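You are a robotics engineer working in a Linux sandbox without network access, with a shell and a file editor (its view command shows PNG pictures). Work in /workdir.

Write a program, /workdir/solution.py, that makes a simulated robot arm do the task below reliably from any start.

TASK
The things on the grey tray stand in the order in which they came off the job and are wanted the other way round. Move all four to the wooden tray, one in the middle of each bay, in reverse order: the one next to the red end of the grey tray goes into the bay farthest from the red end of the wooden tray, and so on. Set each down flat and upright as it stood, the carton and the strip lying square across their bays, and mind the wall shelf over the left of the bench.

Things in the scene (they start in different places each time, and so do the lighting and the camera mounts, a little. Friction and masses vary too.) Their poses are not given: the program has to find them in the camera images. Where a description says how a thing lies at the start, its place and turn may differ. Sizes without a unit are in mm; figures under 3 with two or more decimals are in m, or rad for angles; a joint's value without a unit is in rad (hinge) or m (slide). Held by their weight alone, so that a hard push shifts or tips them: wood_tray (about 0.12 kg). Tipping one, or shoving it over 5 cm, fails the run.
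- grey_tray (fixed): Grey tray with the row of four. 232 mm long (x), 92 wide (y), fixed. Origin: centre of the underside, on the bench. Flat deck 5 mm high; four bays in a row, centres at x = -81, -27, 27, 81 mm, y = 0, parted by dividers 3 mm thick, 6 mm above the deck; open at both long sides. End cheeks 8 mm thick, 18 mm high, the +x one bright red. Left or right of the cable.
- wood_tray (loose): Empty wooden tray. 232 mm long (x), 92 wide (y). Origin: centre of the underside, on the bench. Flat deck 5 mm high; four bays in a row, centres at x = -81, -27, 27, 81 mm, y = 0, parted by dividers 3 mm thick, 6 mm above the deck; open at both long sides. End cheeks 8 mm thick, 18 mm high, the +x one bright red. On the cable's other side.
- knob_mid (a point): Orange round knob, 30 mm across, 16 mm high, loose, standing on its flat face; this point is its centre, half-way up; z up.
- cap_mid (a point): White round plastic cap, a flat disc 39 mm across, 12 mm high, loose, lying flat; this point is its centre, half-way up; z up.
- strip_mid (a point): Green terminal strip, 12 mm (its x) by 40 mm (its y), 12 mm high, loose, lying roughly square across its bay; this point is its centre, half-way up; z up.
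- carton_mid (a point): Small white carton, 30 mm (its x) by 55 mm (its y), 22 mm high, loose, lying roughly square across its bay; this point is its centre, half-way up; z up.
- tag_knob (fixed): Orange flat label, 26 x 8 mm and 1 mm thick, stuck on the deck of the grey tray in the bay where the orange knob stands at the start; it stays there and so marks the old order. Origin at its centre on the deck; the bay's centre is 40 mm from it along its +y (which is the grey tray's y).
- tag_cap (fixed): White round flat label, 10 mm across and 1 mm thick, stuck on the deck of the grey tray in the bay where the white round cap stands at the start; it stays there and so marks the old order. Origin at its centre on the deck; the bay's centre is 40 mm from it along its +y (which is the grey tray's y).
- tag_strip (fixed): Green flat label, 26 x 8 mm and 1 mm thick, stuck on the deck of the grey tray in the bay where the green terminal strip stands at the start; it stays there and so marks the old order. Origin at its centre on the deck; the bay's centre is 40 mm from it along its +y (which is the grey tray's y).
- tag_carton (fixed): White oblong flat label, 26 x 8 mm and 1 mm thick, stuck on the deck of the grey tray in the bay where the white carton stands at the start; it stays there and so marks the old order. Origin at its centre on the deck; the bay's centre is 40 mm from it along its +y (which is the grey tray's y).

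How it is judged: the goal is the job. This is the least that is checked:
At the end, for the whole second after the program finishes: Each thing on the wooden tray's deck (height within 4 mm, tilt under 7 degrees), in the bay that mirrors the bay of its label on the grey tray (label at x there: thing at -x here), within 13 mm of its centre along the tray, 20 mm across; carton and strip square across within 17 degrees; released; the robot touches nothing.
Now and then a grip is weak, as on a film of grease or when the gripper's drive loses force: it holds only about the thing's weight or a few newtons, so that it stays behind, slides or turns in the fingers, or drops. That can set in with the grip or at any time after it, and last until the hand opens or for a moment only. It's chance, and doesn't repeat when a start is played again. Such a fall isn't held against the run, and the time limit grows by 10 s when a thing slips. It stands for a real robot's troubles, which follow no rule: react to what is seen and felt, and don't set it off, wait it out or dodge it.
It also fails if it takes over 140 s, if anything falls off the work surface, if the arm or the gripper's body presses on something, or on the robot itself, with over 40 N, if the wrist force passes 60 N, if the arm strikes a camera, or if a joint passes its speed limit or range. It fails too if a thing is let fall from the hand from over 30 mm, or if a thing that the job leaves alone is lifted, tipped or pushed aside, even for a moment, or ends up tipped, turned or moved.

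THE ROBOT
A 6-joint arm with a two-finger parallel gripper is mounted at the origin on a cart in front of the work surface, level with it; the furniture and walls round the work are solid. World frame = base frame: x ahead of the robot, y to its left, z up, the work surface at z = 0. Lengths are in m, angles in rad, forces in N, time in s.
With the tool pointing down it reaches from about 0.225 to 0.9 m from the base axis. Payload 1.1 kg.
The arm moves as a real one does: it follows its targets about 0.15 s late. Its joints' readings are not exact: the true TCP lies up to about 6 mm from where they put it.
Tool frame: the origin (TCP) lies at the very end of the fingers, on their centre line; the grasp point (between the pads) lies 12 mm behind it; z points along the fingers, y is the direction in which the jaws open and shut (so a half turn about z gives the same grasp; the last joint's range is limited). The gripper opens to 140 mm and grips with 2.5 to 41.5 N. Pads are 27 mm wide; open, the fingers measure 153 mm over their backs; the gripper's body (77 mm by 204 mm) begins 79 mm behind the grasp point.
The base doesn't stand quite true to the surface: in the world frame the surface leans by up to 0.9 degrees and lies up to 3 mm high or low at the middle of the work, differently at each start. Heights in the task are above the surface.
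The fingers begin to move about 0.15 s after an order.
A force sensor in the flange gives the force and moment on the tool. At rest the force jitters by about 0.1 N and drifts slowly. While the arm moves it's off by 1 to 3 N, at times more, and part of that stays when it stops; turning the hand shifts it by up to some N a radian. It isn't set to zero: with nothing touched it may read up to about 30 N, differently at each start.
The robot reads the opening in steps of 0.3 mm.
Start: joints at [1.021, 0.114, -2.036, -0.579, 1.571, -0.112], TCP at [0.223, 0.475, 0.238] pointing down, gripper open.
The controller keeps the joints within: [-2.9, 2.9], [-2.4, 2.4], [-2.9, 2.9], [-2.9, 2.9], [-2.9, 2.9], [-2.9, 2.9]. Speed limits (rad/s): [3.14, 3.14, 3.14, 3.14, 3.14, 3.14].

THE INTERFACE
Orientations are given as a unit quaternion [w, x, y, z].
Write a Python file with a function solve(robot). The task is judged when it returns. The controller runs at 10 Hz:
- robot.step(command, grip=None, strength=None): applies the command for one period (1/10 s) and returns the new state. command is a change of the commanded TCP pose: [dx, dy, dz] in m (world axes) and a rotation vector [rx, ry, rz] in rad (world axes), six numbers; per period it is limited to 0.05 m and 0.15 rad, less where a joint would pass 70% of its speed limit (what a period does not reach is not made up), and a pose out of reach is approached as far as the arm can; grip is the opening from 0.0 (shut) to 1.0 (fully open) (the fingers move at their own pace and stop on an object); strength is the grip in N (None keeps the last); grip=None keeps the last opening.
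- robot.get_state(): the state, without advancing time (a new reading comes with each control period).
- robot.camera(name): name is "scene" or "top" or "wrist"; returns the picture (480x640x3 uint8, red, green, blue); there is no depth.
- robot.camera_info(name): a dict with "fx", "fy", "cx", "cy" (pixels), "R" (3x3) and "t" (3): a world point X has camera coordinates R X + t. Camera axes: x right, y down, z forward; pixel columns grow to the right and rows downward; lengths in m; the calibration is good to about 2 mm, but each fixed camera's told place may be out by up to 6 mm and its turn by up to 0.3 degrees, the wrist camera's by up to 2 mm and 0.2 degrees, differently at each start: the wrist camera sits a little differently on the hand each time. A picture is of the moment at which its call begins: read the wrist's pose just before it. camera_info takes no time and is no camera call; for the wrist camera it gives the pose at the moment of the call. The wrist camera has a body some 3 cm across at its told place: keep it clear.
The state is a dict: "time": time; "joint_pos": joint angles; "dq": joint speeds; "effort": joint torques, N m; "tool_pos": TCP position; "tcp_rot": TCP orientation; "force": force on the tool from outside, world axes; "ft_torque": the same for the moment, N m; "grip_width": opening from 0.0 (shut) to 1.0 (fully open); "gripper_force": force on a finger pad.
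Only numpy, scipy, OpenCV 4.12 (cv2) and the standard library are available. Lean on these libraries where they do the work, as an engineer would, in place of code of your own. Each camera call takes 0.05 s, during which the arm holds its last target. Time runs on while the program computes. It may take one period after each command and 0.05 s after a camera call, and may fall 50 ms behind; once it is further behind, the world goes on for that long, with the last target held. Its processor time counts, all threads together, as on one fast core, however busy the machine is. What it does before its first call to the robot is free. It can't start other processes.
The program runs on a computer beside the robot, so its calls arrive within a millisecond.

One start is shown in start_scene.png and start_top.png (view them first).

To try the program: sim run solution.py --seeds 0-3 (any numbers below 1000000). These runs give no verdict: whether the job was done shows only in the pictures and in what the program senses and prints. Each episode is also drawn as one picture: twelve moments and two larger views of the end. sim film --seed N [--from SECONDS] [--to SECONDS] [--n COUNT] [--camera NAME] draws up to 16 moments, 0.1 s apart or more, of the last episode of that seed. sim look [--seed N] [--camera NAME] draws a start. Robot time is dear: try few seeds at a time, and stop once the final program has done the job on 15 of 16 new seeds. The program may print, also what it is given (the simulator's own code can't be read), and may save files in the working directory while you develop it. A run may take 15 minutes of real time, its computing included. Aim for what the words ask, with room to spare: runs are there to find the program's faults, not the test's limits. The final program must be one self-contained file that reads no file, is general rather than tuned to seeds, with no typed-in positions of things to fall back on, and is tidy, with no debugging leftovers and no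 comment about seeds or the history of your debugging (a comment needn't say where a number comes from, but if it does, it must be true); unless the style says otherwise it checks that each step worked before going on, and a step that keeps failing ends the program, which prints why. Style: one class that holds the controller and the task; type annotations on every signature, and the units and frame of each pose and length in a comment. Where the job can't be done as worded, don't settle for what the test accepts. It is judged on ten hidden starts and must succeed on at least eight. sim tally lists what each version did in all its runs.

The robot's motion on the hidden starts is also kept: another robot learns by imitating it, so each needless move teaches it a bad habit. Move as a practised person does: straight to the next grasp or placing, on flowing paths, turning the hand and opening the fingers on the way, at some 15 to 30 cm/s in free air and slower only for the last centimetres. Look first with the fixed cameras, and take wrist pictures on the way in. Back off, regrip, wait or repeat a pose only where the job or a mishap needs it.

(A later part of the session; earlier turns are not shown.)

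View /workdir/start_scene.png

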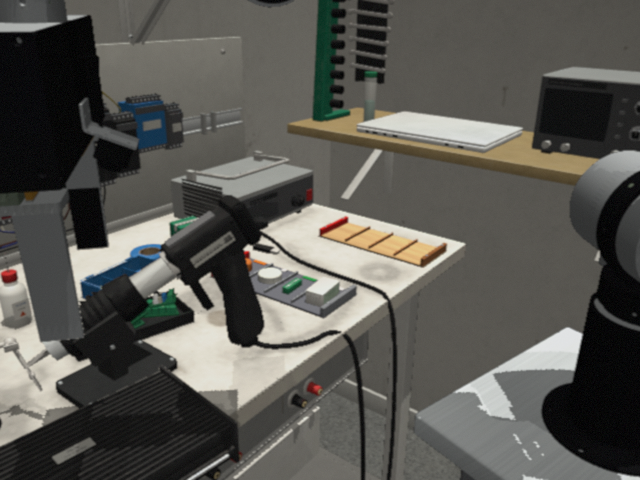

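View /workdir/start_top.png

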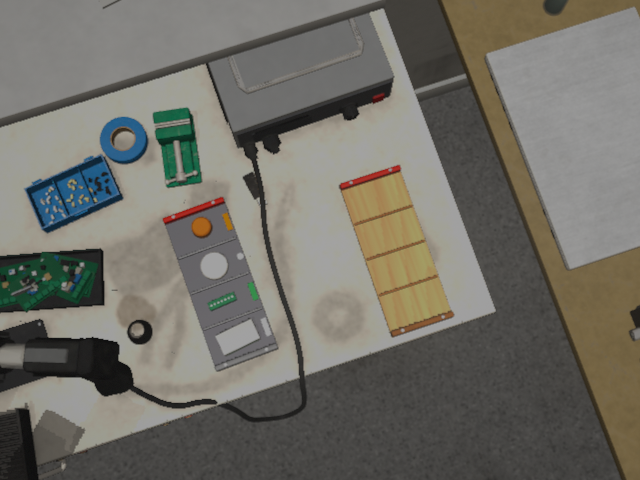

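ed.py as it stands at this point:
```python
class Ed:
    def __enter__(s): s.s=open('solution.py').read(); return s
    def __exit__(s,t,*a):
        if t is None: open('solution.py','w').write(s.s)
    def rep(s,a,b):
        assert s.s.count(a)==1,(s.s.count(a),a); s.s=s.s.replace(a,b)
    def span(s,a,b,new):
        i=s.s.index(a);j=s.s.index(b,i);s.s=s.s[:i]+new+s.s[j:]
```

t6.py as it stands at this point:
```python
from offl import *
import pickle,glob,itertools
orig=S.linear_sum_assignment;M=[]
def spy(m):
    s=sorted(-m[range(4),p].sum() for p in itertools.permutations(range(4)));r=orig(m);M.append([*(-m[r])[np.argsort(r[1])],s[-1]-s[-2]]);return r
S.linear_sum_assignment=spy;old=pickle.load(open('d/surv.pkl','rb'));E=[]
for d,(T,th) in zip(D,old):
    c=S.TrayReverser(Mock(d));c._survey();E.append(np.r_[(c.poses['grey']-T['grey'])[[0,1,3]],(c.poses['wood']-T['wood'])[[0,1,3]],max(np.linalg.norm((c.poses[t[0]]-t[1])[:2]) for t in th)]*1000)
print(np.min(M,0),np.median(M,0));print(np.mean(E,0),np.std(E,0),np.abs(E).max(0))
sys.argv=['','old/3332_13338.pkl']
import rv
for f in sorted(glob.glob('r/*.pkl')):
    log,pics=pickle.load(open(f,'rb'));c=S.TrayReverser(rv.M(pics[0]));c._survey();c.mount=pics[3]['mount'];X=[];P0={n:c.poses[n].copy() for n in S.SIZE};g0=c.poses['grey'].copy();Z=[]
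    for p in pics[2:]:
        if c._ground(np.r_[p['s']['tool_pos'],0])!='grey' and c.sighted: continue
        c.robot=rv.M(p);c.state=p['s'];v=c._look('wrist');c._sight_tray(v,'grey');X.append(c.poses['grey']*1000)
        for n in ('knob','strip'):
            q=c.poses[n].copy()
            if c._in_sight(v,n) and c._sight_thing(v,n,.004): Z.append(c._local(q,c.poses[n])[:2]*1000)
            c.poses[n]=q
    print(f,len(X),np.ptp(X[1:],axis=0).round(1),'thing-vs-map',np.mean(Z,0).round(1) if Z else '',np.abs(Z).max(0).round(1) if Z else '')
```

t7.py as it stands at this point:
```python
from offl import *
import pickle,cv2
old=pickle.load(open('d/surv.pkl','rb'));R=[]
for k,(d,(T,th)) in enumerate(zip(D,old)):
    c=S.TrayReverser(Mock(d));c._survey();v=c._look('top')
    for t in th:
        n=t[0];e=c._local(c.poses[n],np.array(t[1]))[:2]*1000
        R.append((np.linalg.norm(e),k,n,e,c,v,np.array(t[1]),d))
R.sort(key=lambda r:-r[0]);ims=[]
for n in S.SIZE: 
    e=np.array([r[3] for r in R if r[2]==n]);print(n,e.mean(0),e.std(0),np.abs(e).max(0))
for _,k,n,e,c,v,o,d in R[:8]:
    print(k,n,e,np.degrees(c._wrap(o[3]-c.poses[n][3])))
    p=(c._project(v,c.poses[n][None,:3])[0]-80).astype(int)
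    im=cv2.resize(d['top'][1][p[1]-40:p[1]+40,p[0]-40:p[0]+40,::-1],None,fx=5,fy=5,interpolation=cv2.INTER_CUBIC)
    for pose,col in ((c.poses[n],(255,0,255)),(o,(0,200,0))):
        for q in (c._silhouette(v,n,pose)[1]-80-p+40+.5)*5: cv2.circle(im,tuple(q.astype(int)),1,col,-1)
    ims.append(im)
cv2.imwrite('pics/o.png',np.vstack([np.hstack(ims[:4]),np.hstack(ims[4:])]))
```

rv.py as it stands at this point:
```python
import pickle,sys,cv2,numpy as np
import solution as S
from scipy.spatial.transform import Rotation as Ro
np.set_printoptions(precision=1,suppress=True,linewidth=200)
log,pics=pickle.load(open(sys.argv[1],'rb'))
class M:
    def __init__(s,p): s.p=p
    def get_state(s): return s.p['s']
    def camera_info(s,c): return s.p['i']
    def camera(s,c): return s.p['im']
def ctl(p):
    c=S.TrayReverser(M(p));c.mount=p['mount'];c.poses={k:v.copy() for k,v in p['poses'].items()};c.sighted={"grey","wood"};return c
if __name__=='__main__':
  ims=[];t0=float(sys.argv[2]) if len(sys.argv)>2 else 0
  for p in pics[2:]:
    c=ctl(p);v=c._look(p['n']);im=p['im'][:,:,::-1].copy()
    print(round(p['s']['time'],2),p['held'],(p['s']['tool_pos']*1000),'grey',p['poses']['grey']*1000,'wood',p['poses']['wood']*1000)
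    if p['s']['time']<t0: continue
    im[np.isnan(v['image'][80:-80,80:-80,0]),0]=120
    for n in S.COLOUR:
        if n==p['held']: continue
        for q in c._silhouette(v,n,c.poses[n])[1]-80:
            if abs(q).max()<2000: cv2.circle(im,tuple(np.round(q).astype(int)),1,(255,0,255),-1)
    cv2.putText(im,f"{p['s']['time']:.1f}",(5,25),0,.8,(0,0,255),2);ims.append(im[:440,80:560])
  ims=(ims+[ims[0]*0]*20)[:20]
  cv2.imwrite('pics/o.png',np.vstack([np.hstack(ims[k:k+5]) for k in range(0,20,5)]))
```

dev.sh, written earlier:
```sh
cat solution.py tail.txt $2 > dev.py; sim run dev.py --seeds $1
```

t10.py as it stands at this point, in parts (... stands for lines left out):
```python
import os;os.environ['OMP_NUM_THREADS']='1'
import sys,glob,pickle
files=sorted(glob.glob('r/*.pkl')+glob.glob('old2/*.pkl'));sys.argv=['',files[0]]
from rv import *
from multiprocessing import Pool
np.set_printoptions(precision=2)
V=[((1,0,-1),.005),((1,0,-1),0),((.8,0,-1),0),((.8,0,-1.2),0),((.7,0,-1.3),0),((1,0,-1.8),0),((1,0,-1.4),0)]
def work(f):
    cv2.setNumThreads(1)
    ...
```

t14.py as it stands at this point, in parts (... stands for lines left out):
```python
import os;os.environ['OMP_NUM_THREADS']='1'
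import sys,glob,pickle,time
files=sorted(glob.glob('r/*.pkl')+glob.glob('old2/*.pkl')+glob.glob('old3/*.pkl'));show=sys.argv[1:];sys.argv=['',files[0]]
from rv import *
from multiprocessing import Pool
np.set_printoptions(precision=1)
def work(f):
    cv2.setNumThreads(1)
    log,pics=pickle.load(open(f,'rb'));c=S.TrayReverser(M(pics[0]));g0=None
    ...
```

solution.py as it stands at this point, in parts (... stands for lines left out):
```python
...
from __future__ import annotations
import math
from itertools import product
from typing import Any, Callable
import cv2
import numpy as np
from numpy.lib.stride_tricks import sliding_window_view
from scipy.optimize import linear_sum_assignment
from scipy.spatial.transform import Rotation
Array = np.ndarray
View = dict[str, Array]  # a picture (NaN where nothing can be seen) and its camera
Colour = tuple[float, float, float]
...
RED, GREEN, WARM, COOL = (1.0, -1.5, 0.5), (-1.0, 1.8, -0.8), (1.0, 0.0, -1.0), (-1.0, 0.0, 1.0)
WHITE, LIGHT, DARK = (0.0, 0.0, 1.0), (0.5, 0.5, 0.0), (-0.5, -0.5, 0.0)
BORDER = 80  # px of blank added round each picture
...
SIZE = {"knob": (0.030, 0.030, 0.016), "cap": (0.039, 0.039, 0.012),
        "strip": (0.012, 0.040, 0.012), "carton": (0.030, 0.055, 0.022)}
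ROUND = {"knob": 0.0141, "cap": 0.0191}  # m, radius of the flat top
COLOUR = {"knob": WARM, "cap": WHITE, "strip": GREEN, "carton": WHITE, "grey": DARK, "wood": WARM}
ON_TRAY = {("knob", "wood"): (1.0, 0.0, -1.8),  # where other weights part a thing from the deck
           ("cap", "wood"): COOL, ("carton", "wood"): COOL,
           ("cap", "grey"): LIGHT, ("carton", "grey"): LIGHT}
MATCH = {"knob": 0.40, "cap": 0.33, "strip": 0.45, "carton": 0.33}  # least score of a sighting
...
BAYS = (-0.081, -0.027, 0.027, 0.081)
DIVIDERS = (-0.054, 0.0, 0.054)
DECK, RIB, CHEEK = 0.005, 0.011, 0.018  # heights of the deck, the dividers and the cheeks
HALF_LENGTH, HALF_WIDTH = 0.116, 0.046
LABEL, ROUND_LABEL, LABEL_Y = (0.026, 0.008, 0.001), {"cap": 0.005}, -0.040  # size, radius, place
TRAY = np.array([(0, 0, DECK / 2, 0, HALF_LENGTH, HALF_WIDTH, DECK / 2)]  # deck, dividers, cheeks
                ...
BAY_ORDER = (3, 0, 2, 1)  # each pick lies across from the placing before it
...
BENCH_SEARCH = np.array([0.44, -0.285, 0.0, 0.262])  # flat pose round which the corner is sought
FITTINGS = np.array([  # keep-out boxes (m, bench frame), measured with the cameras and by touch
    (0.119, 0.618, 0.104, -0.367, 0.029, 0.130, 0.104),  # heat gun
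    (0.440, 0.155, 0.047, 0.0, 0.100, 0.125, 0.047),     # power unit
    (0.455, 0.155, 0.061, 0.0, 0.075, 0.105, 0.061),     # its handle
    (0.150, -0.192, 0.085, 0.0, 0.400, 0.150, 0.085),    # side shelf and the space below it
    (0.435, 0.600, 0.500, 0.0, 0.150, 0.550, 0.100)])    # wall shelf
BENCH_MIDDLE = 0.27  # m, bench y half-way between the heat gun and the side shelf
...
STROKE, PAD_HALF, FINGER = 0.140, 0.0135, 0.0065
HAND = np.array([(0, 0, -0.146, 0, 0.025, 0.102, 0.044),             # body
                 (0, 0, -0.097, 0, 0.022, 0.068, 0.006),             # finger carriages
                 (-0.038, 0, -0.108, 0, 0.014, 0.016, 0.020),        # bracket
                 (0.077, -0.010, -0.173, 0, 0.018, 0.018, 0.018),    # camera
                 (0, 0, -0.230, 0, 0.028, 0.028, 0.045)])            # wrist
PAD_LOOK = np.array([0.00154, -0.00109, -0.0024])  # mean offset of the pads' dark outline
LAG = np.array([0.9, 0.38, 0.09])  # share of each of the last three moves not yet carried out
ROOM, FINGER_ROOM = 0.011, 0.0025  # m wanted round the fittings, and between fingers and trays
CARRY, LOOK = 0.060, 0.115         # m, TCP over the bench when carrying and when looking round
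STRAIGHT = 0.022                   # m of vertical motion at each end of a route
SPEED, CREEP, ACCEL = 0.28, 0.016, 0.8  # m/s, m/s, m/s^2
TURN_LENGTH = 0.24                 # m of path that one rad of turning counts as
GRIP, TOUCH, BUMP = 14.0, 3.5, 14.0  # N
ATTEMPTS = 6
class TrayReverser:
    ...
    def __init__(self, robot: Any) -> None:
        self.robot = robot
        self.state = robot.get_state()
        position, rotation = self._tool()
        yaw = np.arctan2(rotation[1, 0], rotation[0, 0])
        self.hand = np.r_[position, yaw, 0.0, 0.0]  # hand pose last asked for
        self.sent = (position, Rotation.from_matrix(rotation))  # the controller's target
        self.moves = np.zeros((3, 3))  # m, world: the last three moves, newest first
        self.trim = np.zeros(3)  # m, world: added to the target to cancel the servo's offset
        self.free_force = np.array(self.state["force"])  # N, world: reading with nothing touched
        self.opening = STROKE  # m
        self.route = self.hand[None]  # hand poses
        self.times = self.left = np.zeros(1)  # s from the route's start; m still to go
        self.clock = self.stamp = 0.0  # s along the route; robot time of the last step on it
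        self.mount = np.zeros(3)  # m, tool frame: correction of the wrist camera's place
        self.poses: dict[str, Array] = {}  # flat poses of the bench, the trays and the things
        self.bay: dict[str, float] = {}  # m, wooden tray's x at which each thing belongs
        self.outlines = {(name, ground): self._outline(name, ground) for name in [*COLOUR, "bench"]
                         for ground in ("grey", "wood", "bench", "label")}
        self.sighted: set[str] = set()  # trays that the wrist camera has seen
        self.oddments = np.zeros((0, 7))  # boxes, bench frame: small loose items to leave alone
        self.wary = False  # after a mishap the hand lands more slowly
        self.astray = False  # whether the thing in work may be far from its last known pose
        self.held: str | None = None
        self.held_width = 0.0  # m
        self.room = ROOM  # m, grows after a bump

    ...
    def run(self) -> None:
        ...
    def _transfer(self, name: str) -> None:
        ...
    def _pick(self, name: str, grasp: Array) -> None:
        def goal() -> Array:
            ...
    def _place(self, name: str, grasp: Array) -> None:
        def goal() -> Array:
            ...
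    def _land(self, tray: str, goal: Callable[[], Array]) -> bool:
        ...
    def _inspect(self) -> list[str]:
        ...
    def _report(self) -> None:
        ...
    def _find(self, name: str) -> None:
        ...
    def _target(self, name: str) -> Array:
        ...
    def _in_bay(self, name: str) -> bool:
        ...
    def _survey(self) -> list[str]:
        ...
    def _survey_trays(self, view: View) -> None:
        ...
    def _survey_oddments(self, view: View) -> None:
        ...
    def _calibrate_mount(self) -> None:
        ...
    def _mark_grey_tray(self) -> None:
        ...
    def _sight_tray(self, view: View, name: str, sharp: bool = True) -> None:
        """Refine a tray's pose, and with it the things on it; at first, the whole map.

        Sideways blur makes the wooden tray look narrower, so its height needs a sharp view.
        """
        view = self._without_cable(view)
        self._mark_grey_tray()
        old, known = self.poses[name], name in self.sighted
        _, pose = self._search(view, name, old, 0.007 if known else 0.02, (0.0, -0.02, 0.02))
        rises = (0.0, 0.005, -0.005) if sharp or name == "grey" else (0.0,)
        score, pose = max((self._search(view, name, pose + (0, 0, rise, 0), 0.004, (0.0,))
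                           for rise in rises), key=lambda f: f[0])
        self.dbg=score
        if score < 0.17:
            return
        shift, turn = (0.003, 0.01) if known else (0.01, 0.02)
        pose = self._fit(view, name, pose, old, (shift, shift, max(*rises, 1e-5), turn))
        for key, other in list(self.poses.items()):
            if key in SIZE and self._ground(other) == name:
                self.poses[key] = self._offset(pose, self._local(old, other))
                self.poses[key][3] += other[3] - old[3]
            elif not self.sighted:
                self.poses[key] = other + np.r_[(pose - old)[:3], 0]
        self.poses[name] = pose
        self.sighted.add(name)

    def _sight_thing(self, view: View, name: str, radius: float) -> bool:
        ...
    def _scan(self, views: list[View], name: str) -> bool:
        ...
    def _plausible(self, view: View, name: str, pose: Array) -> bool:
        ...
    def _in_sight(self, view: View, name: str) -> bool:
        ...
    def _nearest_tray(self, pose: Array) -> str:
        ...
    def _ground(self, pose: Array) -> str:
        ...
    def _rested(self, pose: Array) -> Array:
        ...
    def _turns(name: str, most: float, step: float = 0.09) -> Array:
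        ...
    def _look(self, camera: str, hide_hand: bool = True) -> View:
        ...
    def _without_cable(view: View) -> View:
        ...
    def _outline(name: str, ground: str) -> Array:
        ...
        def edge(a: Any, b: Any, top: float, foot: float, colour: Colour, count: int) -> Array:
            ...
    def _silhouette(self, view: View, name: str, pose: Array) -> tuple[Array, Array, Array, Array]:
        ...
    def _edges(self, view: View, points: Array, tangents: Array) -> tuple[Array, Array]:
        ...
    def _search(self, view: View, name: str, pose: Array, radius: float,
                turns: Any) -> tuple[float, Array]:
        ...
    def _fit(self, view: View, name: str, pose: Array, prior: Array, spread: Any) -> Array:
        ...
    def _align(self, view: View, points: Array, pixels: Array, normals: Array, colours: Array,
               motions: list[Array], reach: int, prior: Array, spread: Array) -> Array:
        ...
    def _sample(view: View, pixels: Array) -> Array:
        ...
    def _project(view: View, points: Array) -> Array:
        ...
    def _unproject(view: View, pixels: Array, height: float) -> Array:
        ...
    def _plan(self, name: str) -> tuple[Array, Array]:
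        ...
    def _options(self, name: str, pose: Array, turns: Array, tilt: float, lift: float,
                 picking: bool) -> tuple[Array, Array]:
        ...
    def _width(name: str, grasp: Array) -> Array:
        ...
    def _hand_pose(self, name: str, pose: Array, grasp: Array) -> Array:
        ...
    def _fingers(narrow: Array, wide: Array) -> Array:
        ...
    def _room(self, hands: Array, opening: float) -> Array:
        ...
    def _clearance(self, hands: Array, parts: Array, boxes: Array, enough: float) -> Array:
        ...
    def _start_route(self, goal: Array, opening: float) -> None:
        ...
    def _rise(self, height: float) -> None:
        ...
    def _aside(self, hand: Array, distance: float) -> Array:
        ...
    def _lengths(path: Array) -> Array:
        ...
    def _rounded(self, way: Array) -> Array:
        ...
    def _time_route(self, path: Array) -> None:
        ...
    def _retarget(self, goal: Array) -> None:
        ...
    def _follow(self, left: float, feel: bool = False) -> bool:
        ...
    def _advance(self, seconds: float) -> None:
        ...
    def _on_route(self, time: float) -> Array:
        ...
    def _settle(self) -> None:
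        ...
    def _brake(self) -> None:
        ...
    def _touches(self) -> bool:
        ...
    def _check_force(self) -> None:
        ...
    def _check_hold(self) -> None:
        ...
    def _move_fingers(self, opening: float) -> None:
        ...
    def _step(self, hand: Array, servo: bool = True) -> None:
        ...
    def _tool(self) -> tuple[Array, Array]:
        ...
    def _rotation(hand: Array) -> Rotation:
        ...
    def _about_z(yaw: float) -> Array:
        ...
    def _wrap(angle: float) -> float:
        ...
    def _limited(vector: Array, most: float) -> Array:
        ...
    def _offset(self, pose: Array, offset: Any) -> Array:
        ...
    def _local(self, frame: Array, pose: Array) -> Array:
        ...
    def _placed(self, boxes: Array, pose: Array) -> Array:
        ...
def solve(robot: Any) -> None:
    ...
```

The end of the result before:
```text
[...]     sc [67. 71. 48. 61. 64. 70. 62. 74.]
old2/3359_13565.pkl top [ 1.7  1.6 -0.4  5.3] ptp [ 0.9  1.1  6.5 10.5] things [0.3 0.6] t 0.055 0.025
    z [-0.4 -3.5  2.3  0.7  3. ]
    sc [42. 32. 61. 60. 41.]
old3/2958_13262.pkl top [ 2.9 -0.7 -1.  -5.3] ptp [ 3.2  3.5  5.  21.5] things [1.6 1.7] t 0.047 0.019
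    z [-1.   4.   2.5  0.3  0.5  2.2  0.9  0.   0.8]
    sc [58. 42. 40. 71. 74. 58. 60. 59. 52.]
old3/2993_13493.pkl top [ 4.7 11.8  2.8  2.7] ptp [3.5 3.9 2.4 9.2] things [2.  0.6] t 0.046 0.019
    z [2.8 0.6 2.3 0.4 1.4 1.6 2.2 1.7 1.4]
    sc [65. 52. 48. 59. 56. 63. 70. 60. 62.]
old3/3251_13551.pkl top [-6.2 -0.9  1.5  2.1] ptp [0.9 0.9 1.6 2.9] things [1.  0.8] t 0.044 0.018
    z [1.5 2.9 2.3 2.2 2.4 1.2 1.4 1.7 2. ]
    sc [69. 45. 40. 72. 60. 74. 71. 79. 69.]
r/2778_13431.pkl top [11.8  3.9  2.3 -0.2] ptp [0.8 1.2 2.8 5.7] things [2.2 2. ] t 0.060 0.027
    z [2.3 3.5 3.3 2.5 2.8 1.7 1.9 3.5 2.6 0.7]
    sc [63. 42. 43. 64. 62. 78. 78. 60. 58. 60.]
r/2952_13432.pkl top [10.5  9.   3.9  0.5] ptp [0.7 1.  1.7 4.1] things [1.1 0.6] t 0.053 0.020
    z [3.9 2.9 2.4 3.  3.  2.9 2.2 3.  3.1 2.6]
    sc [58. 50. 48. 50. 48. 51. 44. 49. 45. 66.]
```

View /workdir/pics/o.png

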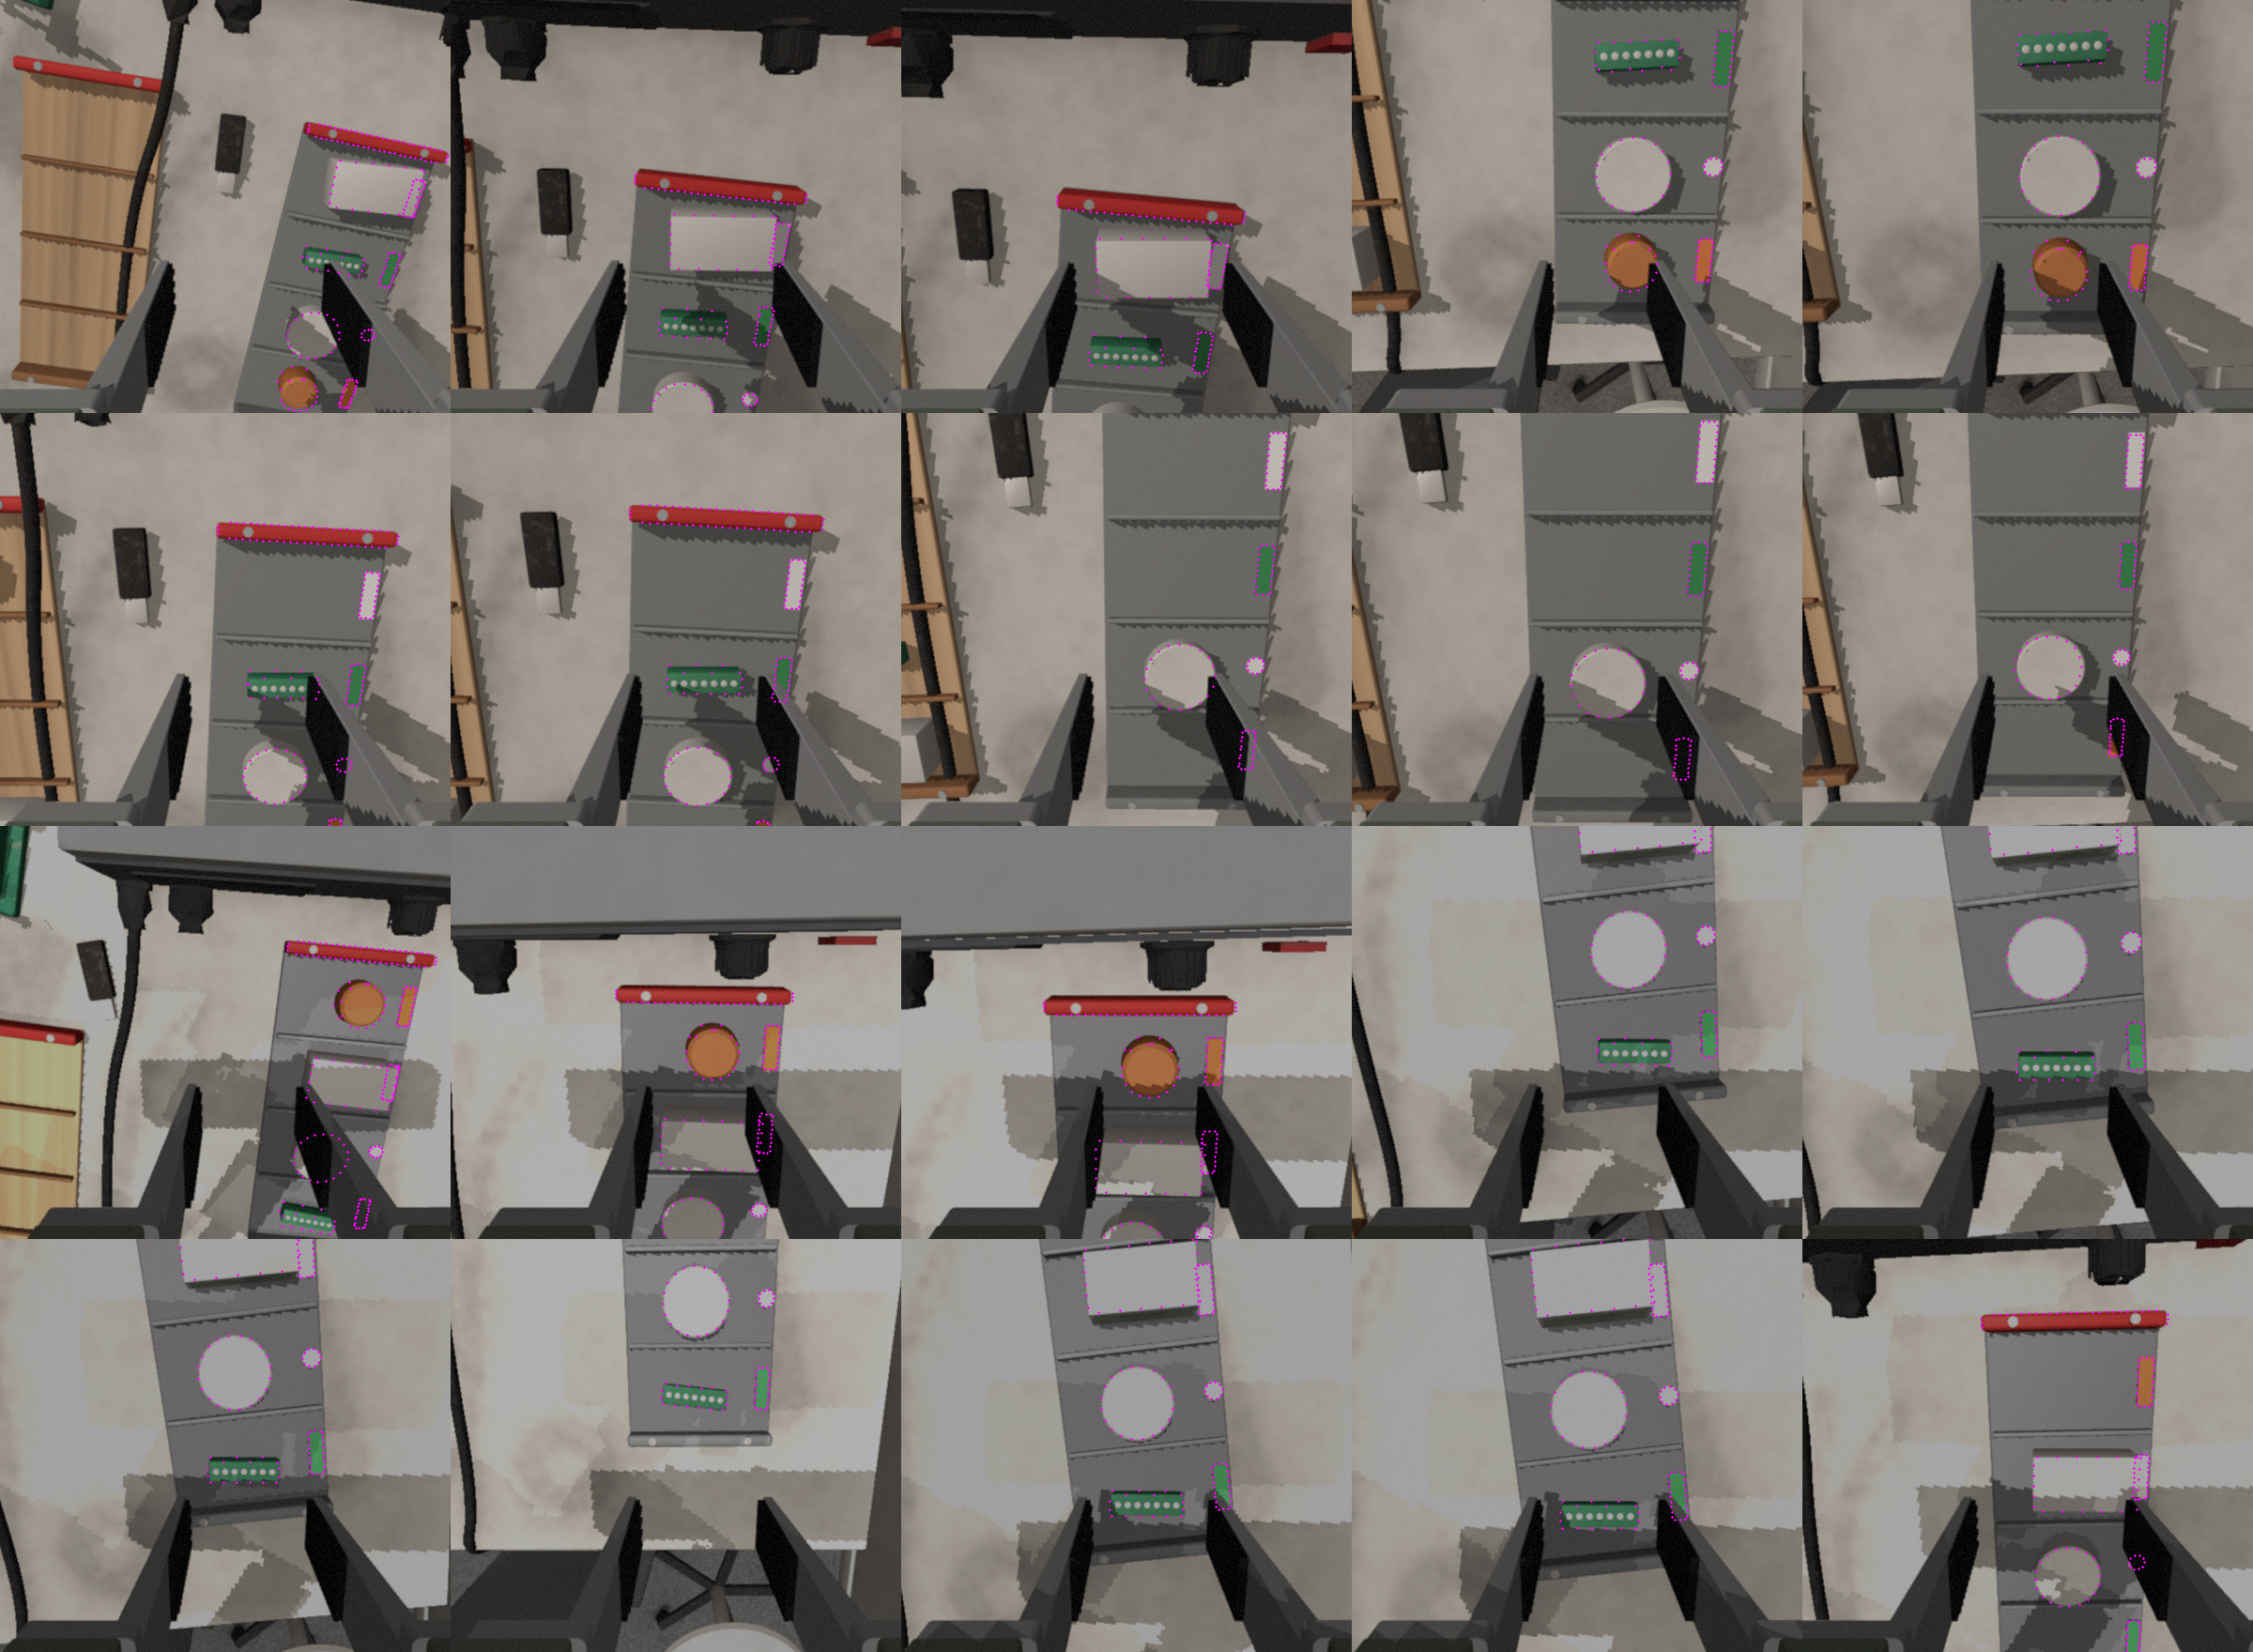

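```bash
cd /workdir && python3 - <<'E'
from ed import Ed
with Ed() as e:
    e.span('''        _, pose = self._search(view, name, old, 0.007 if known''','''        for key, other in list(self.poses.items()):''','''        shift, height, turn = (0.003, 0.0005, 0.01) if known else (0.01, 0.005, 0.02)  # spreads
        rises = (0.0, 0.005, -0.005)
        if name == "wood":
            height, rises = (0.003, rises) if sharp else (1e-5, (0.0,))
        _, pose = self._search(view, name, old, 2.5 * shift, (0.0, -0.02, 0.02))
        score, pose = max((self._search(view, name, pose + (0, 0, rise, 0), 0.004, (0.0,))
                           for rise in rises), key=lambda f: f[0])
        self.dbg=score
        if score < 0.17:
            return
        pose = self._fit(view, name, pose, old, (shift, shift, height, turn))
''')
E
python3 t14.py | grep -v "  sc"; sed -i '/self.dbg=/d' solution.py; python3 t6.py | head -2; python3 t7.py | head -4;  awk 'length>100' solution.py
```

```text
old2/2956_13610.pkl top [-2.4  6.3  3.   5.1] ptp [1.1 0.8 0.7 5.8] things [1.6 1.9] t 0.096 0.027
    z [3.  3.1 3.1 2.5 2.8]
old2/2956_13610a.pkl top [-1.8  6.9  4.7  5.5] ptp [1.1 1.4 1.5 8.2] things [2.4 2.2] t 0.085 0.028
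    z [4.7 4.8 4.5 3.9 3.7 3.7 3.6 3.6 3.4 3.4]
old2/2958_13262.pkl top [ 2.6 -0.9 -1.9 -3.6] ptp [ 2.7  4.   1.2 13. ] things [0.9 1.1] t 0.119 0.033
    z [-1.9 -1.7 -1.  -0.9 -0.7]
old2/2963_13581.pkl top [ 5.4  3.1 -0.1  2.6] ptp [0.7 1.7 1.2 6. ] things [1.3 0.7] t 0.095 0.026
    z [-0.1  0.  -0.  -0.  -0.2 -0.5 -0.6 -1.  -0.8 -1. ]
old2/3007_13502.pkl top [ 1.5  7.5 -0.3 -5.3] ptp [ 0.9  1.   0.8 11.9] things [2.4 1.1] t 0.070 0.019
    z [-0.3 -0.4 -0.5  0.   0.3]
old2/3018_13518.pkl top [1.9 5.1 2.7 4. ] ptp [1.3 1.5 1.  5.1] things [0.9 0.5] t 0.059 0.030
    z [2.7 2.6 2.4 2.2 1.9 1.7 1.8 1.8 2.  2.1]
old2/3072_13579.pkl top [-4.9  0.8  1.   6.8] ptp [ 0.8  2.   0.7 10.3] things [0.5 1.8] t 0.098 0.026
    z [1.  1.1 0.6 0.5 0.5 0.6 0.7 0.8 0.3 0.5]
old2/3113_13289.pkl top [-0.5  2.5  2.1 -2.9] ptp [0.6 0.5 0.7 6.7] things [1.4 1. ] t 0.101 0.027
    z [2.1 2.3 2.6 2.6 2.6 2.5 2.7 2.7 2.6 2.8]
old2/3138_13551.pkl top [ 2.3  9.8  4.9 -1.6] ptp [0.9 0.8 1.  4.7] things [2.3 1.7] t 0.065 0.023
    z [4.9 5.2 5.2 5.2 5.5 5.8 5.7 5.9]
old2/3182_13648.pkl top [-0.5  5.2  5.   0.3] ptp [1.2 0.7 0.9 4.2] things [1.6 0.7] t 0.063 0.026
    z [5.  4.9 4.9 4.3 4.5 4.8 4.9 4.9 5.1 5.2]
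old2/3199_13396.pkl top [-3.9  3.2  3.9  8.3] ptp [0.5 0.8 0.9 1.3] things [1.  0.5] t 0.097 0.026
    z [3.9 4.2 4.3 4.5 4.8]
old2/3332_13338.pkl top [ 5.6  2.5  5.7 12.6] ptp [1.2 0.7 0.6 4.4] things [1.3 1.4] t 0.085 0.029
    z [5.7 5.9 5.8 5.8 6.  5.9 6.1 6.3 6.2 6. ]
old2/3359_13349.pkl top [ 6.9 -4.1  2.3  3.1] ptp [0.5 0.4 0.7 5. ] things [1.7 1.1] t 0.082 0.019
    z [2.3 2.3 2.6 2.9 2.8 2.3 2.5 2.5]
old2/3359_13565.pkl top [ 1.7  1.6 -0.4  5.3] ptp [ 0.4  2.6  0.4 10.3] things [0.9 1.2] t 0.080 0.028
    z [-0.4 -0.4 -0.1 -0.1  0. ]
old3/2958_13262.pkl top [ 2.9 -0.7 -1.  -5.3] ptp [ 2.6  3.5  1.4 17.6] things [1.4 0.9] t 0.074 0.028
    z [-1.  -0.9 -0.8 -0.3  0.   0.4  0.4  0.2  0.4]
old3/2993_13493.pkl top [ 4.7 11.8  2.8  2.7] ptp [ 3.7  4.   1.  12.5] things [1.7 0.9] t 0.075 0.021
    z [2.8 2.8 2.7 2.6 2.3 2.2 2.2 2.  1.8]
old3/3251_13551.pkl top [-6.2 -0.9  1.5  2.1] ptp [0.7 0.8 0.6 3.7] things [0.8 0.7] t 0.082 0.029
    z [1.5 1.6 1.7 1.9 2.1 1.7 1.6 1.6 1.7]
r/2778_13431.pkl top [11.8  3.9  2.3 -0.2] ptp [0.8 0.8 0.6 4.2] things [2.2 2.1] t 0.074 0.030
    z [2.3 2.6 2.8 2.9 2.9 2.8 2.6 2.7 2.7 2.6]
r/2952_13432.pkl top [10.5  9.   3.9  0.5] ptp [0.8 1.3 1.3 4.3] things [1.3 0.6] t 0.118 0.032
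    z [3.9 3.9 3.9 3.6 3.4 3.2 3.  3.  3.1 2.9]
[0.833 0.559 0.787 0.659 0.383] [0.878 0.742 0.819 0.736 0.664]
[ 0.236 -0.005  1.364 -1.64  -0.336 -0.182  1.314] [0.669 0.315 2.182 0.987 0.265 3.062 0.179] [2.262 0.698 6.704 3.413 1.181 9.622 1.634]
knob [0.024 0.012] [0.711 1.118] [1.405 1.604]
cap [0.213 0.071] [0.403 0.593] [0.97  1.223]
strip [-0.086  0.061] [0.065 0.154] [0.232 0.324]
carton [-0.02  -0.024] [0.067 0.062] [0.303 0.206]
```

```bash
cd /workdir && python3 - <<'E'
from ed import Ed
with Ed() as e:
    e.rep('''        _, pose = self._search(view, name, old, 2.5 * shift, (0.0, -0.02, 0.02))
        score, pose = max((self._search(view, name, pose + (0, 0, rise, 0), 0.004, (0.0,))
                           for rise in rises), key=lambda f: f[0])
''','''        _, pose = self._search(view, name, old, 2.5 * shift, (0.0,))
        score, pose = max((self._search(view, name, pose + (0, 0, rise, 0), 0.004, (0, -0.02, 0.02))
                           for rise in rises), key=lambda f: f[0])
''')
E
cat > t15.py <<'E'
import os;os.environ['OMP_NUM_THREADS']='1'
import sys,glob,pickle,time
files=sorted(glob.glob('r/*.pkl')+glob.glob('old2/*.pkl')+glob.glob('old3/*.pkl'));sys.argv=['',files[0]]
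from rv import *
from multiprocessing import Pool
np.set_printoptions(precision=1)
def work(f):
    cv2.setNumThreads(1)
    log,pics=pickle.load(open(f,'rb'));c=S.TrayReverser(M(pics[0]))
    c._survey();c.mount=pics[3]['mount'];X={'grey':[],'wood':[]};T=[];gone=set();sc={'grey':[],'wood':[]}
    TT=np.array([l['time'] for l in log]);P=np.array([l['tool_pos'] for l in log]);at=lambda t:np.array([np.interp(t,TT,x) for x in P.T])
    for p in pics[2:]:
        t=p['s']['time'];gone|={l['held'] for l in log if l['time']<=t}-{None}
        n='grey' if not c.sighted else 'wood' if p['held'] else c._nearest_tray(np.r_[p['s']['tool_pos'],0])
        for k in gone: c.poses[k]=c._target(k)
        c.robot=M(p);c.state=p['s'];v=c._look('wrist');t0=time.time();c._sight_tray(v,n,sharp=np.linalg.norm((at(t+.05)-at(t-.05))[:2])<.007);T.append(time.time()-t0);X[n].append(c.poses[n]*1000)
        sc[n].append(c._search(c._without_cable(v),n,c.poses[n],.002,(0,))[0])
    return f"{f} t {T[0]:.3f} {np.median(T):.3f} {max(T[1:]):.3f} "+' '.join(f"{n} {np.abs(np.array(x)-x[-1]).max(0)} sc {min(sc[n]):.2f}" for n,x in X.items())
print('\n'.join(Pool(2).map(work,files)))
E
python3 t15.py
```

```text
old2/2956_13610.pkl t 0.042 0.024 0.045 grey [0.9 0.7 0.4 3.5] sc 0.41 wood [3.1 1.4 1.6 9.5] sc 0.42
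old2/2956_13610a.pkl t 0.033 0.019 0.035 grey [1.1 0.8 1.5 6.5] sc 0.48 wood [ 2.2  6.1  3.1 23.1] sc 0.44
old2/2958_13262.pkl t 0.036 0.018 0.034 grey [ 2.7  4.   1.  13.1] sc 0.43 wood [ 1.   3.4  1.3 15.4] sc 0.39
old2/2963_13581.pkl t 0.061 0.026 0.062 grey [0.5 1.5 1.2 4.4] sc 0.41 wood [1.4 0.7 1.8 2. ] sc 0.43
old2/3007_13502.pkl t 0.053 0.027 0.053 grey [0.9 1.1 0.8 7.5] sc 0.55 wood [ 1.2  4.7  2.3 14.7] sc 0.31
old2/3018_13518.pkl t 0.036 0.017 0.035 grey [0.8 1.4 0.6 3. ] sc 0.48 wood [ 2.7  3.9  1.6 38.6] sc 0.28
old2/3072_13579.pkl t 0.041 0.024 0.049 grey [0.6 1.3 0.7 7.9] sc 0.30 wood [3.2 1.2 1.  1.7] sc 0.27
old2/3113_13289.pkl t 0.051 0.024 0.042 grey [0.5 0.5 0.7 4.2] sc 0.46 wood [ 1.8  2.9  1.2 45.1] sc 0.25
old2/3138_13551.pkl t 0.044 0.023 0.041 grey [0.5 0.5 1.  3.6] sc 0.54 wood [1.8 3.  6.9 7.1] sc 0.27
old2/3182_13648.pkl t 0.042 0.020 0.045 grey [0.8 0.5 0.9 2.6] sc 0.40 wood [0.7 1.1 1.9 5.1] sc 0.28
old2/3199_13396.pkl t 0.038 0.016 0.031 grey [0.3 0.6 0.9 0.7] sc 0.56 wood [0.8 0.5 0.6 5.4] sc 0.27
old2/3332_13338.pkl t 0.032 0.017 0.032 grey [0.7 0.6 0.4 2.4] sc 0.47 wood [ 1.7  2.2  4.8 11.8] sc 0.22
old2/3359_13349.pkl t 0.052 0.024 0.039 grey [0.3 0.4 0.4 3.9] sc 0.48 wood [1.8 6.1 3.4 4.6] sc 0.24
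old2/3359_13565.pkl t 0.032 0.016 0.032 grey [0.4 1.8 0.5 9.8] sc 0.32 wood [3.  1.9 1.6 7.1] sc 0.28
old3/2958_13262.pkl t 0.035 0.018 0.030 grey [ 1.7  2.4  1.4 12.8] sc 0.39 wood [ 3.1  3.4  1.3 27.4] sc 0.39
old3/2993_13493.pkl t 0.036 0.017 0.031 grey [2.3 3.1 1.  7.8] sc 0.46 wood [2.1 4.2 2.6 6.7] sc 0.25
old3/3251_13551.pkl t 0.033 0.018 0.032 grey [0.7 0.5 0.3 2.3] sc 0.40 wood [0.7 1.7 2.9 2.2] sc 0.27
r/2778_13431.pkl t 0.035 0.018 0.031 grey [0.7 0.5 0.4 2.6] sc 0.42 wood [ 3.2  1.3  1.1 11.3] sc 0.30
r/2952_13432.pkl t 0.034 0.018 0.032 grey [0.7 0.9 1.  3.3] sc 0.45 wood [3.5 3.8 5.6 5.1] sc 0.29
```

```bash
cd /workdir && sed -e 's/^    return f"{f} t.*/    return f"{f} {np.array(X[chr(119)+chr(111)*2+chr(100)])[:18,2]}"/' t15.py > t16.py && python3 t16.py; mv r/*.pkl old3/; sh dev.sh 114,110
```

```text
old2/2956_13610.pkl [3.1 3.1 3.4 3.4 5.8 5.8 4.3 4.3 4.6 4.1]
old2/2956_13610a.pkl [5.  6.6 6.6 6.6 3.7 4.  4.  5.  5.6 7.4 7.4 4.3 6.2 6.2 5.1 4.3]
old2/2958_13262.pkl [-1.9 -1.9 -3.  -3.  -0.9 -0.9 -2.2 -2.2 -1.9 -2.2]
old2/2963_13581.pkl [0.8 0.8 0.8 0.1 0.7 0.8 0.2 0.2 2.1 1.2 0.6 0.5 0.3 0.5 0.5 0.6 0.8 0.4]
old2/3007_13502.pkl [-0.2 -0.2  1.1  1.1  0.1  0.1 -1.5 -1.5 -0.7 -1.2]
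old2/3018_13518.pkl [2.7 2.7 0.8 0.8 0.8 0.8 0.3 0.3 0.3 0.3 0.9 0.9 0.9 0.9 0.7 1.1]
old2/3072_13579.pkl [-0.8 -0.8 -0.8 -0.8 -0.1 -1.  -0.2 -0.2 -0.7 -0.2 -0.7 -0.7 -0.  -0.5 -0.7 -0.7  0.4  0. ]
old2/3113_13289.pkl [2.1 2.1 1.9 2.9 1.5 1.5 3.1 2.5 1.8 2.9 2.9 2.7 2.9 2.9 3.2 2.7]
old2/3138_13551.pkl [ 4.9  4.9 -0.6 -0.6 -0.6 -4.6 -4.6 -4.6 -0.1 -0.1 -0.1  0.6 -2. ]
old2/3182_13648.pkl [5.  3.1 3.1 4.9 5.7 5.7 3.3 3.3 2.6 2.6 3.2 4.2 4.2 3.1 3.8]
old2/3199_13396.pkl [3.9 3.9 2.9 2.9 2.9 2.9 3.7 3.7 3.7 3.7 3.3 3.3 3.3 3.3 3.6 3.5]
old2/3332_13338.pkl [ 5.7  5.7  4.5  4.5  4.5  4.5  7.5  9.7 10.1  4.   3.1  2.8  7.8  7.8  7.8  7.8  4.2  4.2]
old2/3359_13349.pkl [2.3 2.3 2.3 2.3 2.3 5.1 5.1 5.1 1.7 1.7 1.7 1.5 1.7]
old2/3359_13565.pkl [-0.4 -0.4 -0.2 -0.2 -0.2 -0.2 -0.8 -0.9 -0.9 -0.8 -0.3 -0.3 -0.3 -0.3  1.1 -0.4]
old3/2958_13262.pkl [-1.  -1.  -1.  -2.9 -2.9 -2.9 -1.1 -1.1 -3.5 -2.3 -2.3 -3.4 -1.8 -2.3]
old3/2993_13493.pkl [ 2.8  2.8 -1.   0.   0.  -1.4 -0.4 -0.4 -0.4 -0.1 -0.1 -1.5  1.4  1.1]
old3/3251_13551.pkl [ 1.5  1.5 -2.5 -2.4 -2.4 -2.1 -1.6 -1.6 -2.1 -2.1 -2.1 -1.6 -1.5 -1.4]
r/2778_13431.pkl [2.3 2.3 1.4 1.5 1.5 1.5 3.2 3.2 1.8 2.1 2.1 2.5 3.3 2.5]
r/2952_13432.pkl [ 3.7  3.7 -2.7 -2.7 -2.6 -1.9 -2.  -2.2 -2.4 -2.4 -2.4 -1.5 -1.  -1.  -2.2 -1.9 -2.1 -2.1]
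seed 114: ran (23.97 s, 0.12 s of it while the program computed)
  peaks (forces smoothed over 0.04 s; joint_speed as a share of its limit): {'wrist_N': 17.64, 'joint_speed': 0.24}
  printed:
    0.0 knob -0.081 [0. 0. 0.] [4. 0. 7.] -> [0. 0. 0.] [4. 0. 7.]
        touch place dz -3.8 F [-0.1 -0.1 14.5]
    7.5 strip 0.081 [0. 0. 0.] [4. 0. 7.] -> [0. 0. 0.] [4. 0. 7.]
        touch place dz 3.1 F [-2.6 -0.8 10.9]
    12.3 carton -0.027 [0. 0. 0.] [5. 0. 7.] -> [0. 0. 0.] [5. 0. 7.]
        touch place dz 1.6 F [-3.1 -1.  10.3]
    17.0 cap 0.027 [0. 0. 0.] [4. 0. 7.] -> [0. 0. 0.] [4. 0. 7.]
        touch place dz 2.1 F [-2.3 -0.5  6.4]
    Done. From the wooden tray's red end, with the offset from each bay's middle:
      strip: 2 mm along, 0 mm across
      cap: -0 mm along, 1 mm across
      carton: -1 mm along, 0 mm across
      knob: 3 mm along, 0 mm across
    Done
    strip [2.3 0.5] 0  cap [-0.4  0.5] 0  carton [-0.7  0.4] -0  knob [3.3 0.2] 0
    r/2952_13432.pkl
seed 110: ran (25.9 s, 0.1 s of it while the program computed)
  peaks (forces smoothed over 0.04 s; joint_speed as a share of its limit): {'wrist_N': 20.72, 'joint_speed': 0.22}
  printed:
    0.0 carton -0.081 [0. 0. 0.] [5. 0. 7.] -> [0. 0. 0.] [5. 0. 7.]
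    carton: slipped out of the fingers
        5.5 found carton on grey [636. -97.   8. 313.] score 0.66
    5.5 carton -0.081 [0. 0. 0.] [5. 0. 7.] -> [0. 0. 0.] [5. 0. 7.]
        touch place dz -0.9 F [-5.9  0.1 19. ]
    10.1 knob 0.081 [0. 0. 0.] [4. 0. 7.] -> [0. 0. 0.] [4. 0. 7.]
        touch place dz -3.2 F [-0.3 -0.   7.2]
    14.9 strip -0.027 [0. 0. 0.] [4. 0. 7.] -> [0. 0. 0.] [4. 0. 7.]
        touch place dz -0.4 F [-3.2 -0.7  7.4]
    19.4 cap 0.027 [0. 0. 0.] [4. 0. 7.] -> [0. 0. 0.] [4. 0. 7.]
        touch place dz 2.0 F [-1.6 -0.6  6.5]
    Done. From the wooden tray's red end, with the offset from each bay's middle:
      knob: 3 mm along, 1 mm across
      cap: 0 mm along, 0 mm across
      strip: 3 mm along, 0 mm across
      carton: 1 mm along, 1 mm across
    Done
    knob [2.8 1. ] 0  cap [0.2 0.1] 0  strip [2.7 0.2] 0  carton [0.6 0.6] 0
    r/2778_13431.pkl
seed 110 drawn, picture: /workdir/pics/film_74_110.png
seed 114 drawn, picture: /workdir/pics/film_74_114.png
2 run
```

```bash
cd /workdir && python3 - <<'E'
from ed import Ed
with Ed() as e:
    e.span('''        shift, height, turn = (0.003''','''        _, pose = self._search(view, name, old, 2.5''','''        shift, turn = (0.003, 0.01) if known else (0.01, 0.02)  # m and rad of doubt
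        levels = sharp or name == "grey"
        rises = (0.0, 0.005, -0.005) if levels else (0.0,)
''')
    e.rep('''        pose = self._fit(view, name, pose, old, (shift, shift, height, turn))
''','''        height = 1e-5
        if levels:
            height, self.height_doubt[name] = self.height_doubt[name], 0.0006
        pose = self._fit(view, name, pose, old, (shift, shift, height, turn))
''')
    e.rep('''        self.oddments = np.zeros''','''        self.height_doubt = {"grey": 0.005, "wood": 0.005}  # m, how far a view may move the height
        self.oddments = np.zeros''')
E
python3 t16.py | cut -c1-130; awk 'length>100' solution.py; mv r/*.pkl old3/; sh dev.sh 12,26 hook1.txt
```

```text
old2/2956_13610.pkl [3.1 3.1 3.4 3.4 4.8 4.8 4.4 4.4 4.7 4.3]
old2/2956_13610a.pkl [5.  6.1 6.1 6.1 4.1 4.  4.  4.7 5.3 6.3 6.3 4.9 5.9 5.9 5.3 4.7]
old2/2958_13262.pkl [-1.9 -1.9 -3.  -3.  -1.7 -1.7 -2.1 -2.1 -2.  -2.1]
old2/2963_13581.pkl [0.8 0.8 0.8 0.2 0.5 0.7 0.4 0.4 1.5 1.2 0.9 0.6 0.4 0.5 0.5 0.6 0.7 0.5]
old2/3007_13502.pkl [-0.2 -0.2  1.3  1.3  0.7  0.7 -0.1 -0.1 -0.5 -0.9]
old2/3018_13518.pkl [2.7 2.7 0.8 0.8 0.8 0.8 0.5 0.5 0.5 0.5 0.8 0.8 0.8 0.8 0.7 1. ]
old2/3072_13579.pkl [-0.8 -0.8 -0.8 -0.8 -0.2 -0.7 -0.4 -0.4 -0.6 -0.3 -0.6 -0.6 -0.  -0.3 -0.6 -0.6  0.3  0. ]
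old2/3113_13289.pkl [2.1 2.1 1.9 2.6 2.  2.  2.4 2.5 2.1 2.8 2.8 2.7 2.9 2.9 3.1 2.8]
old2/3138_13551.pkl [ 4.9  4.9 -0.6 -0.6 -0.6 -0.2 -0.2 -0.2 -0.  -0.  -0.   0.5  0. ]
old2/3182_13648.pkl [5.  3.1 3.1 3.6 4.1 4.1 3.4 3.4 3.  3.  3.1 3.7 3.7 3.2 3.5]
old2/3199_13396.pkl [3.9 3.9 2.9 2.9 2.9 2.9 3.2 3.2 3.2 3.2 3.3 3.3 3.3 3.3 3.6 3.5]
old2/3332_13338.pkl [5.7 5.7 4.4 4.4 4.5 4.5 4.2 4.  3.7 3.6 3.4 3.3 3.2 3.2 3.2 3.2 4.  4. ]
old2/3359_13349.pkl [2.3 2.3 2.3 2.3 2.3 1.7 1.7 1.7 2.6 2.6 2.6 1.8 1.8]
old2/3359_13565.pkl [-0.4 -0.4 -0.2 -0.2 -0.2 -0.2 -0.5 -0.5 -0.5 -0.5 -0.3 -0.3 -0.3 -0.3  0.2 -0.2]
old3/2778_13431.pkl [2.3 2.3 1.4 1.5 1.5 1.5 2.  2.  1.9 2.  2.  2.2 2.7 2.5]
old3/2952_13432.pkl [ 3.7  3.7 -2.8 -2.7 -2.7 -2.3 -2.1 -2.2 -2.3 -2.4 -2.4 -2.2 -2.1 -2.1 -2.2 -2.  -2.1 -2.1]
old3/2958_13262.pkl [-1.  -1.  -1.  -2.9 -2.9 -2.9 -1.6 -1.6 -2.9 -2.4 -2.4 -3.  -2.2 -2.2]
old3/2993_13493.pkl [ 2.8  2.8 -1.  -0.1 -0.1 -0.7 -0.6 -0.6 -0.6 -0.2 -0.2 -0.9 -0.4 -0.2]
old3/3251_13551.pkl [ 1.5  1.5 -2.6 -2.4 -2.4 -2.3 -2.1 -2.1 -2.1 -2.1 -2.1 -1.8 -1.6 -1.5]
r/2778_13431.pkl [2.3 2.3 0.7 1.1 1.1 1.3 1.3 1.3 1.7 2.1 2.1 2.1 2.4 2.4]
r/2952_13432.pkl [ 3.9  3.9  3.9 -2.5 -2.5 -2.2 -2.  -2.  -2.  -1.9 -1.9 -1.8 -1.8 -1.8]
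seed 12: ran (47.67 s, 0.92 s of it while the program computed)
  peaks (forces smoothed over 0.04 s; joint_speed as a share of its limit): {'wrist_N': 24.29, 'joint_speed': 0.44}
  printed:
    0.0 carton -0.081 [0. 0. 0.] [5. 0. 7.] -> [0. 0. 0.] [5. 0. 7.]
        DROP carton at 0.30 t=4.7
    carton: slipped out of the fingers
        6.7 found carton on grey [572. -57.  11. 146.] score 0.27
    6.7 carton -0.081 [ 0. 20.  0.] [9. 0. 7.] -> [ 0. 20.  0.] [9. 0. 7.]
        touch place dz 1.0 F [-2.4 -0.2  4.7]
    carton: not seen in the middle of its bay after the release
        12.4 found carton on wood [409.  68.   5. 134.] score 0.47
    12.4 knob 0.081 [0. 0. 0.] [4. 0. 7.] -> [0. 0. 0.] [4. 0. 7.]
        DROP knob at 0.51 t=15.1
    knob: slipped out of the fingers
        18.4 found knob on bench [494.  28.   0. 135.] score 0.59
    18.4 knob 0.081 [90. 20.  0.] [4. 0. 7.] -> [ 0. 20.  0.] [4. 0. 7.]
        touch place dz -2.7 F [-0.3 -0.   8.1]
    24.9 strip -0.027 [0. 0. 0.] [4. 0. 7.] -> [0. 0. 0.] [4. 0. 7.]
        DROP strip at 0.30 t=27.5
    strip: slipped out of the fingers
        29.5 found strip on grey [557. -61.   9.  43.] score 0.65
    29.5 strip -0.027 [0. 0. 0.] [4. 0. 7.] -> [0. 0. 0.] [4. 0. 7.]
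        touch place dz 0.7 F [-6.  -0.  20.7]
        touch PICK dz 0.7 F [-6.7 -0.2 23.1]
    34.2 cap 0.027 [0. 0. 0.] [4. 0. 7.] -> [0. 0. 0.] [4. 0. 7.]
        DROP cap at 0.42 t=36.8
    cap: slipped out of the fingers
        39.2 found cap on bench [510. -20.   5. 114.] score 0.20
    39.2 cap 0.027 [-90.   0.   0.] [4. 0. 7.] -> [0. 0. 0.] [4. 0. 7.]
        touch place dz 2.9 F [-0.8  0.3  9.2]
    Done. From the wooden tray's red end, with the offset from each bay's middle:
      knob: 0 mm along, 1 mm across
      cap: 1 mm along, 1 mm across
      strip: 4 mm along, 0 mm across
      carton: 7 mm along, 1 mm across
    Done
    knob [0.2 1.2] 0  cap [1.  0.5] 0  strip [3.9 0.4] 2  carton [6.7 1.4] 0
    r/2871_13606.pkl
seed 26: ran (45.23 s, 1.03 s of it while the program computed)
  peaks (forces smoothed over 0.04 s; joint_speed as a share of its limit): {'wrist_N': 10.24, 'joint_speed': 0.39}
  printed:
    0.0 strip -0.081 [0. 0. 0.] [4. 0. 7.] -> [0. 0. 0.] [4. 0. 7.]
        DROP strip at 0.43 t=4.6
    strip: slipped out of the fingers
        6.5 found strip on bench [618. -89.  -1. 976.] score 0.73
    6.5 strip -0.081 [ 0. 20. -3.] [ 4. 10. 13.] -> [ 0. 20.  0.] [4. 0. 7.]
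        touch place dz 0.7 F [-2.2 -0.3  8.4]
    11.8 cap 0.081 [0. 0. 0.] [4. 0. 7.] -> [0. 0. 0.] [4. 0. 7.]
        DROP cap at 0.26 t=14.2
    cap: slipped out of the fingers
        17.2 found cap on grey [506. -55.   4. 233.] score 0.10
    17.2 cap 0.081 [56.  0.  0.] [4. 0. 7.] -> [0. 0. 0.] [4. 0. 7.]
        touch place dz 1.0 F [-0.3 -0.3  4.6]
    22.8 carton -0.027 [0. 0. 0.] [5. 0. 7.] -> [0. 0. 0.] [5. 0. 7.]
        DROP carton at 0.29 t=25.1
    carton: slipped out of the fingers
        27.3 found carton on grey [581. -20.   4. 306.] score 0.14
    27.3 carton -0.027 [0. 0. 0.] [5. 0. 7.] -> [0. 0. 0.] [5. 0. 7.]
        touch place dz 1.3 F [-2.4  0.8  8.6]
    31.9 knob 0.027 [0. 0. 0.] [4. 0. 7.] -> [0. 0. 0.] [4. 0. 7.]
        DROP knob at 0.44 t=34.4
    knob: slipped out of the fingers
        36.8 found knob on bench [579. -77.  -1. 192.] score 0.68
    36.8 knob 0.027 [-79.   0.   0.] [4. 0. 7.] -> [0. 0. 0.] [4. 0. 7.]
        touch place dz -2.0 F [-0.8  0.2  6.1]
    Done. From the wooden tray's red end, with the offset from each bay's middle:
      cap: 2 mm along, 1 mm across
      knob: 1 mm along, 1 mm across
      carton: -1 mm along, -0 mm across
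      strip: 4 mm along, -0 mm across
    Done
    cap [1.6 0.6] 0  knob [1.3 1. ] 0  carton [-1.  -0.1] -0  strip [ 4.5 -0. ] -3
    r/3017_13500.pkl
seed 12 drawn, picture: /workdir/pics/film_76_12.png
seed 26 drawn, picture: /workdir/pics/film_76_26.png
2 run
```

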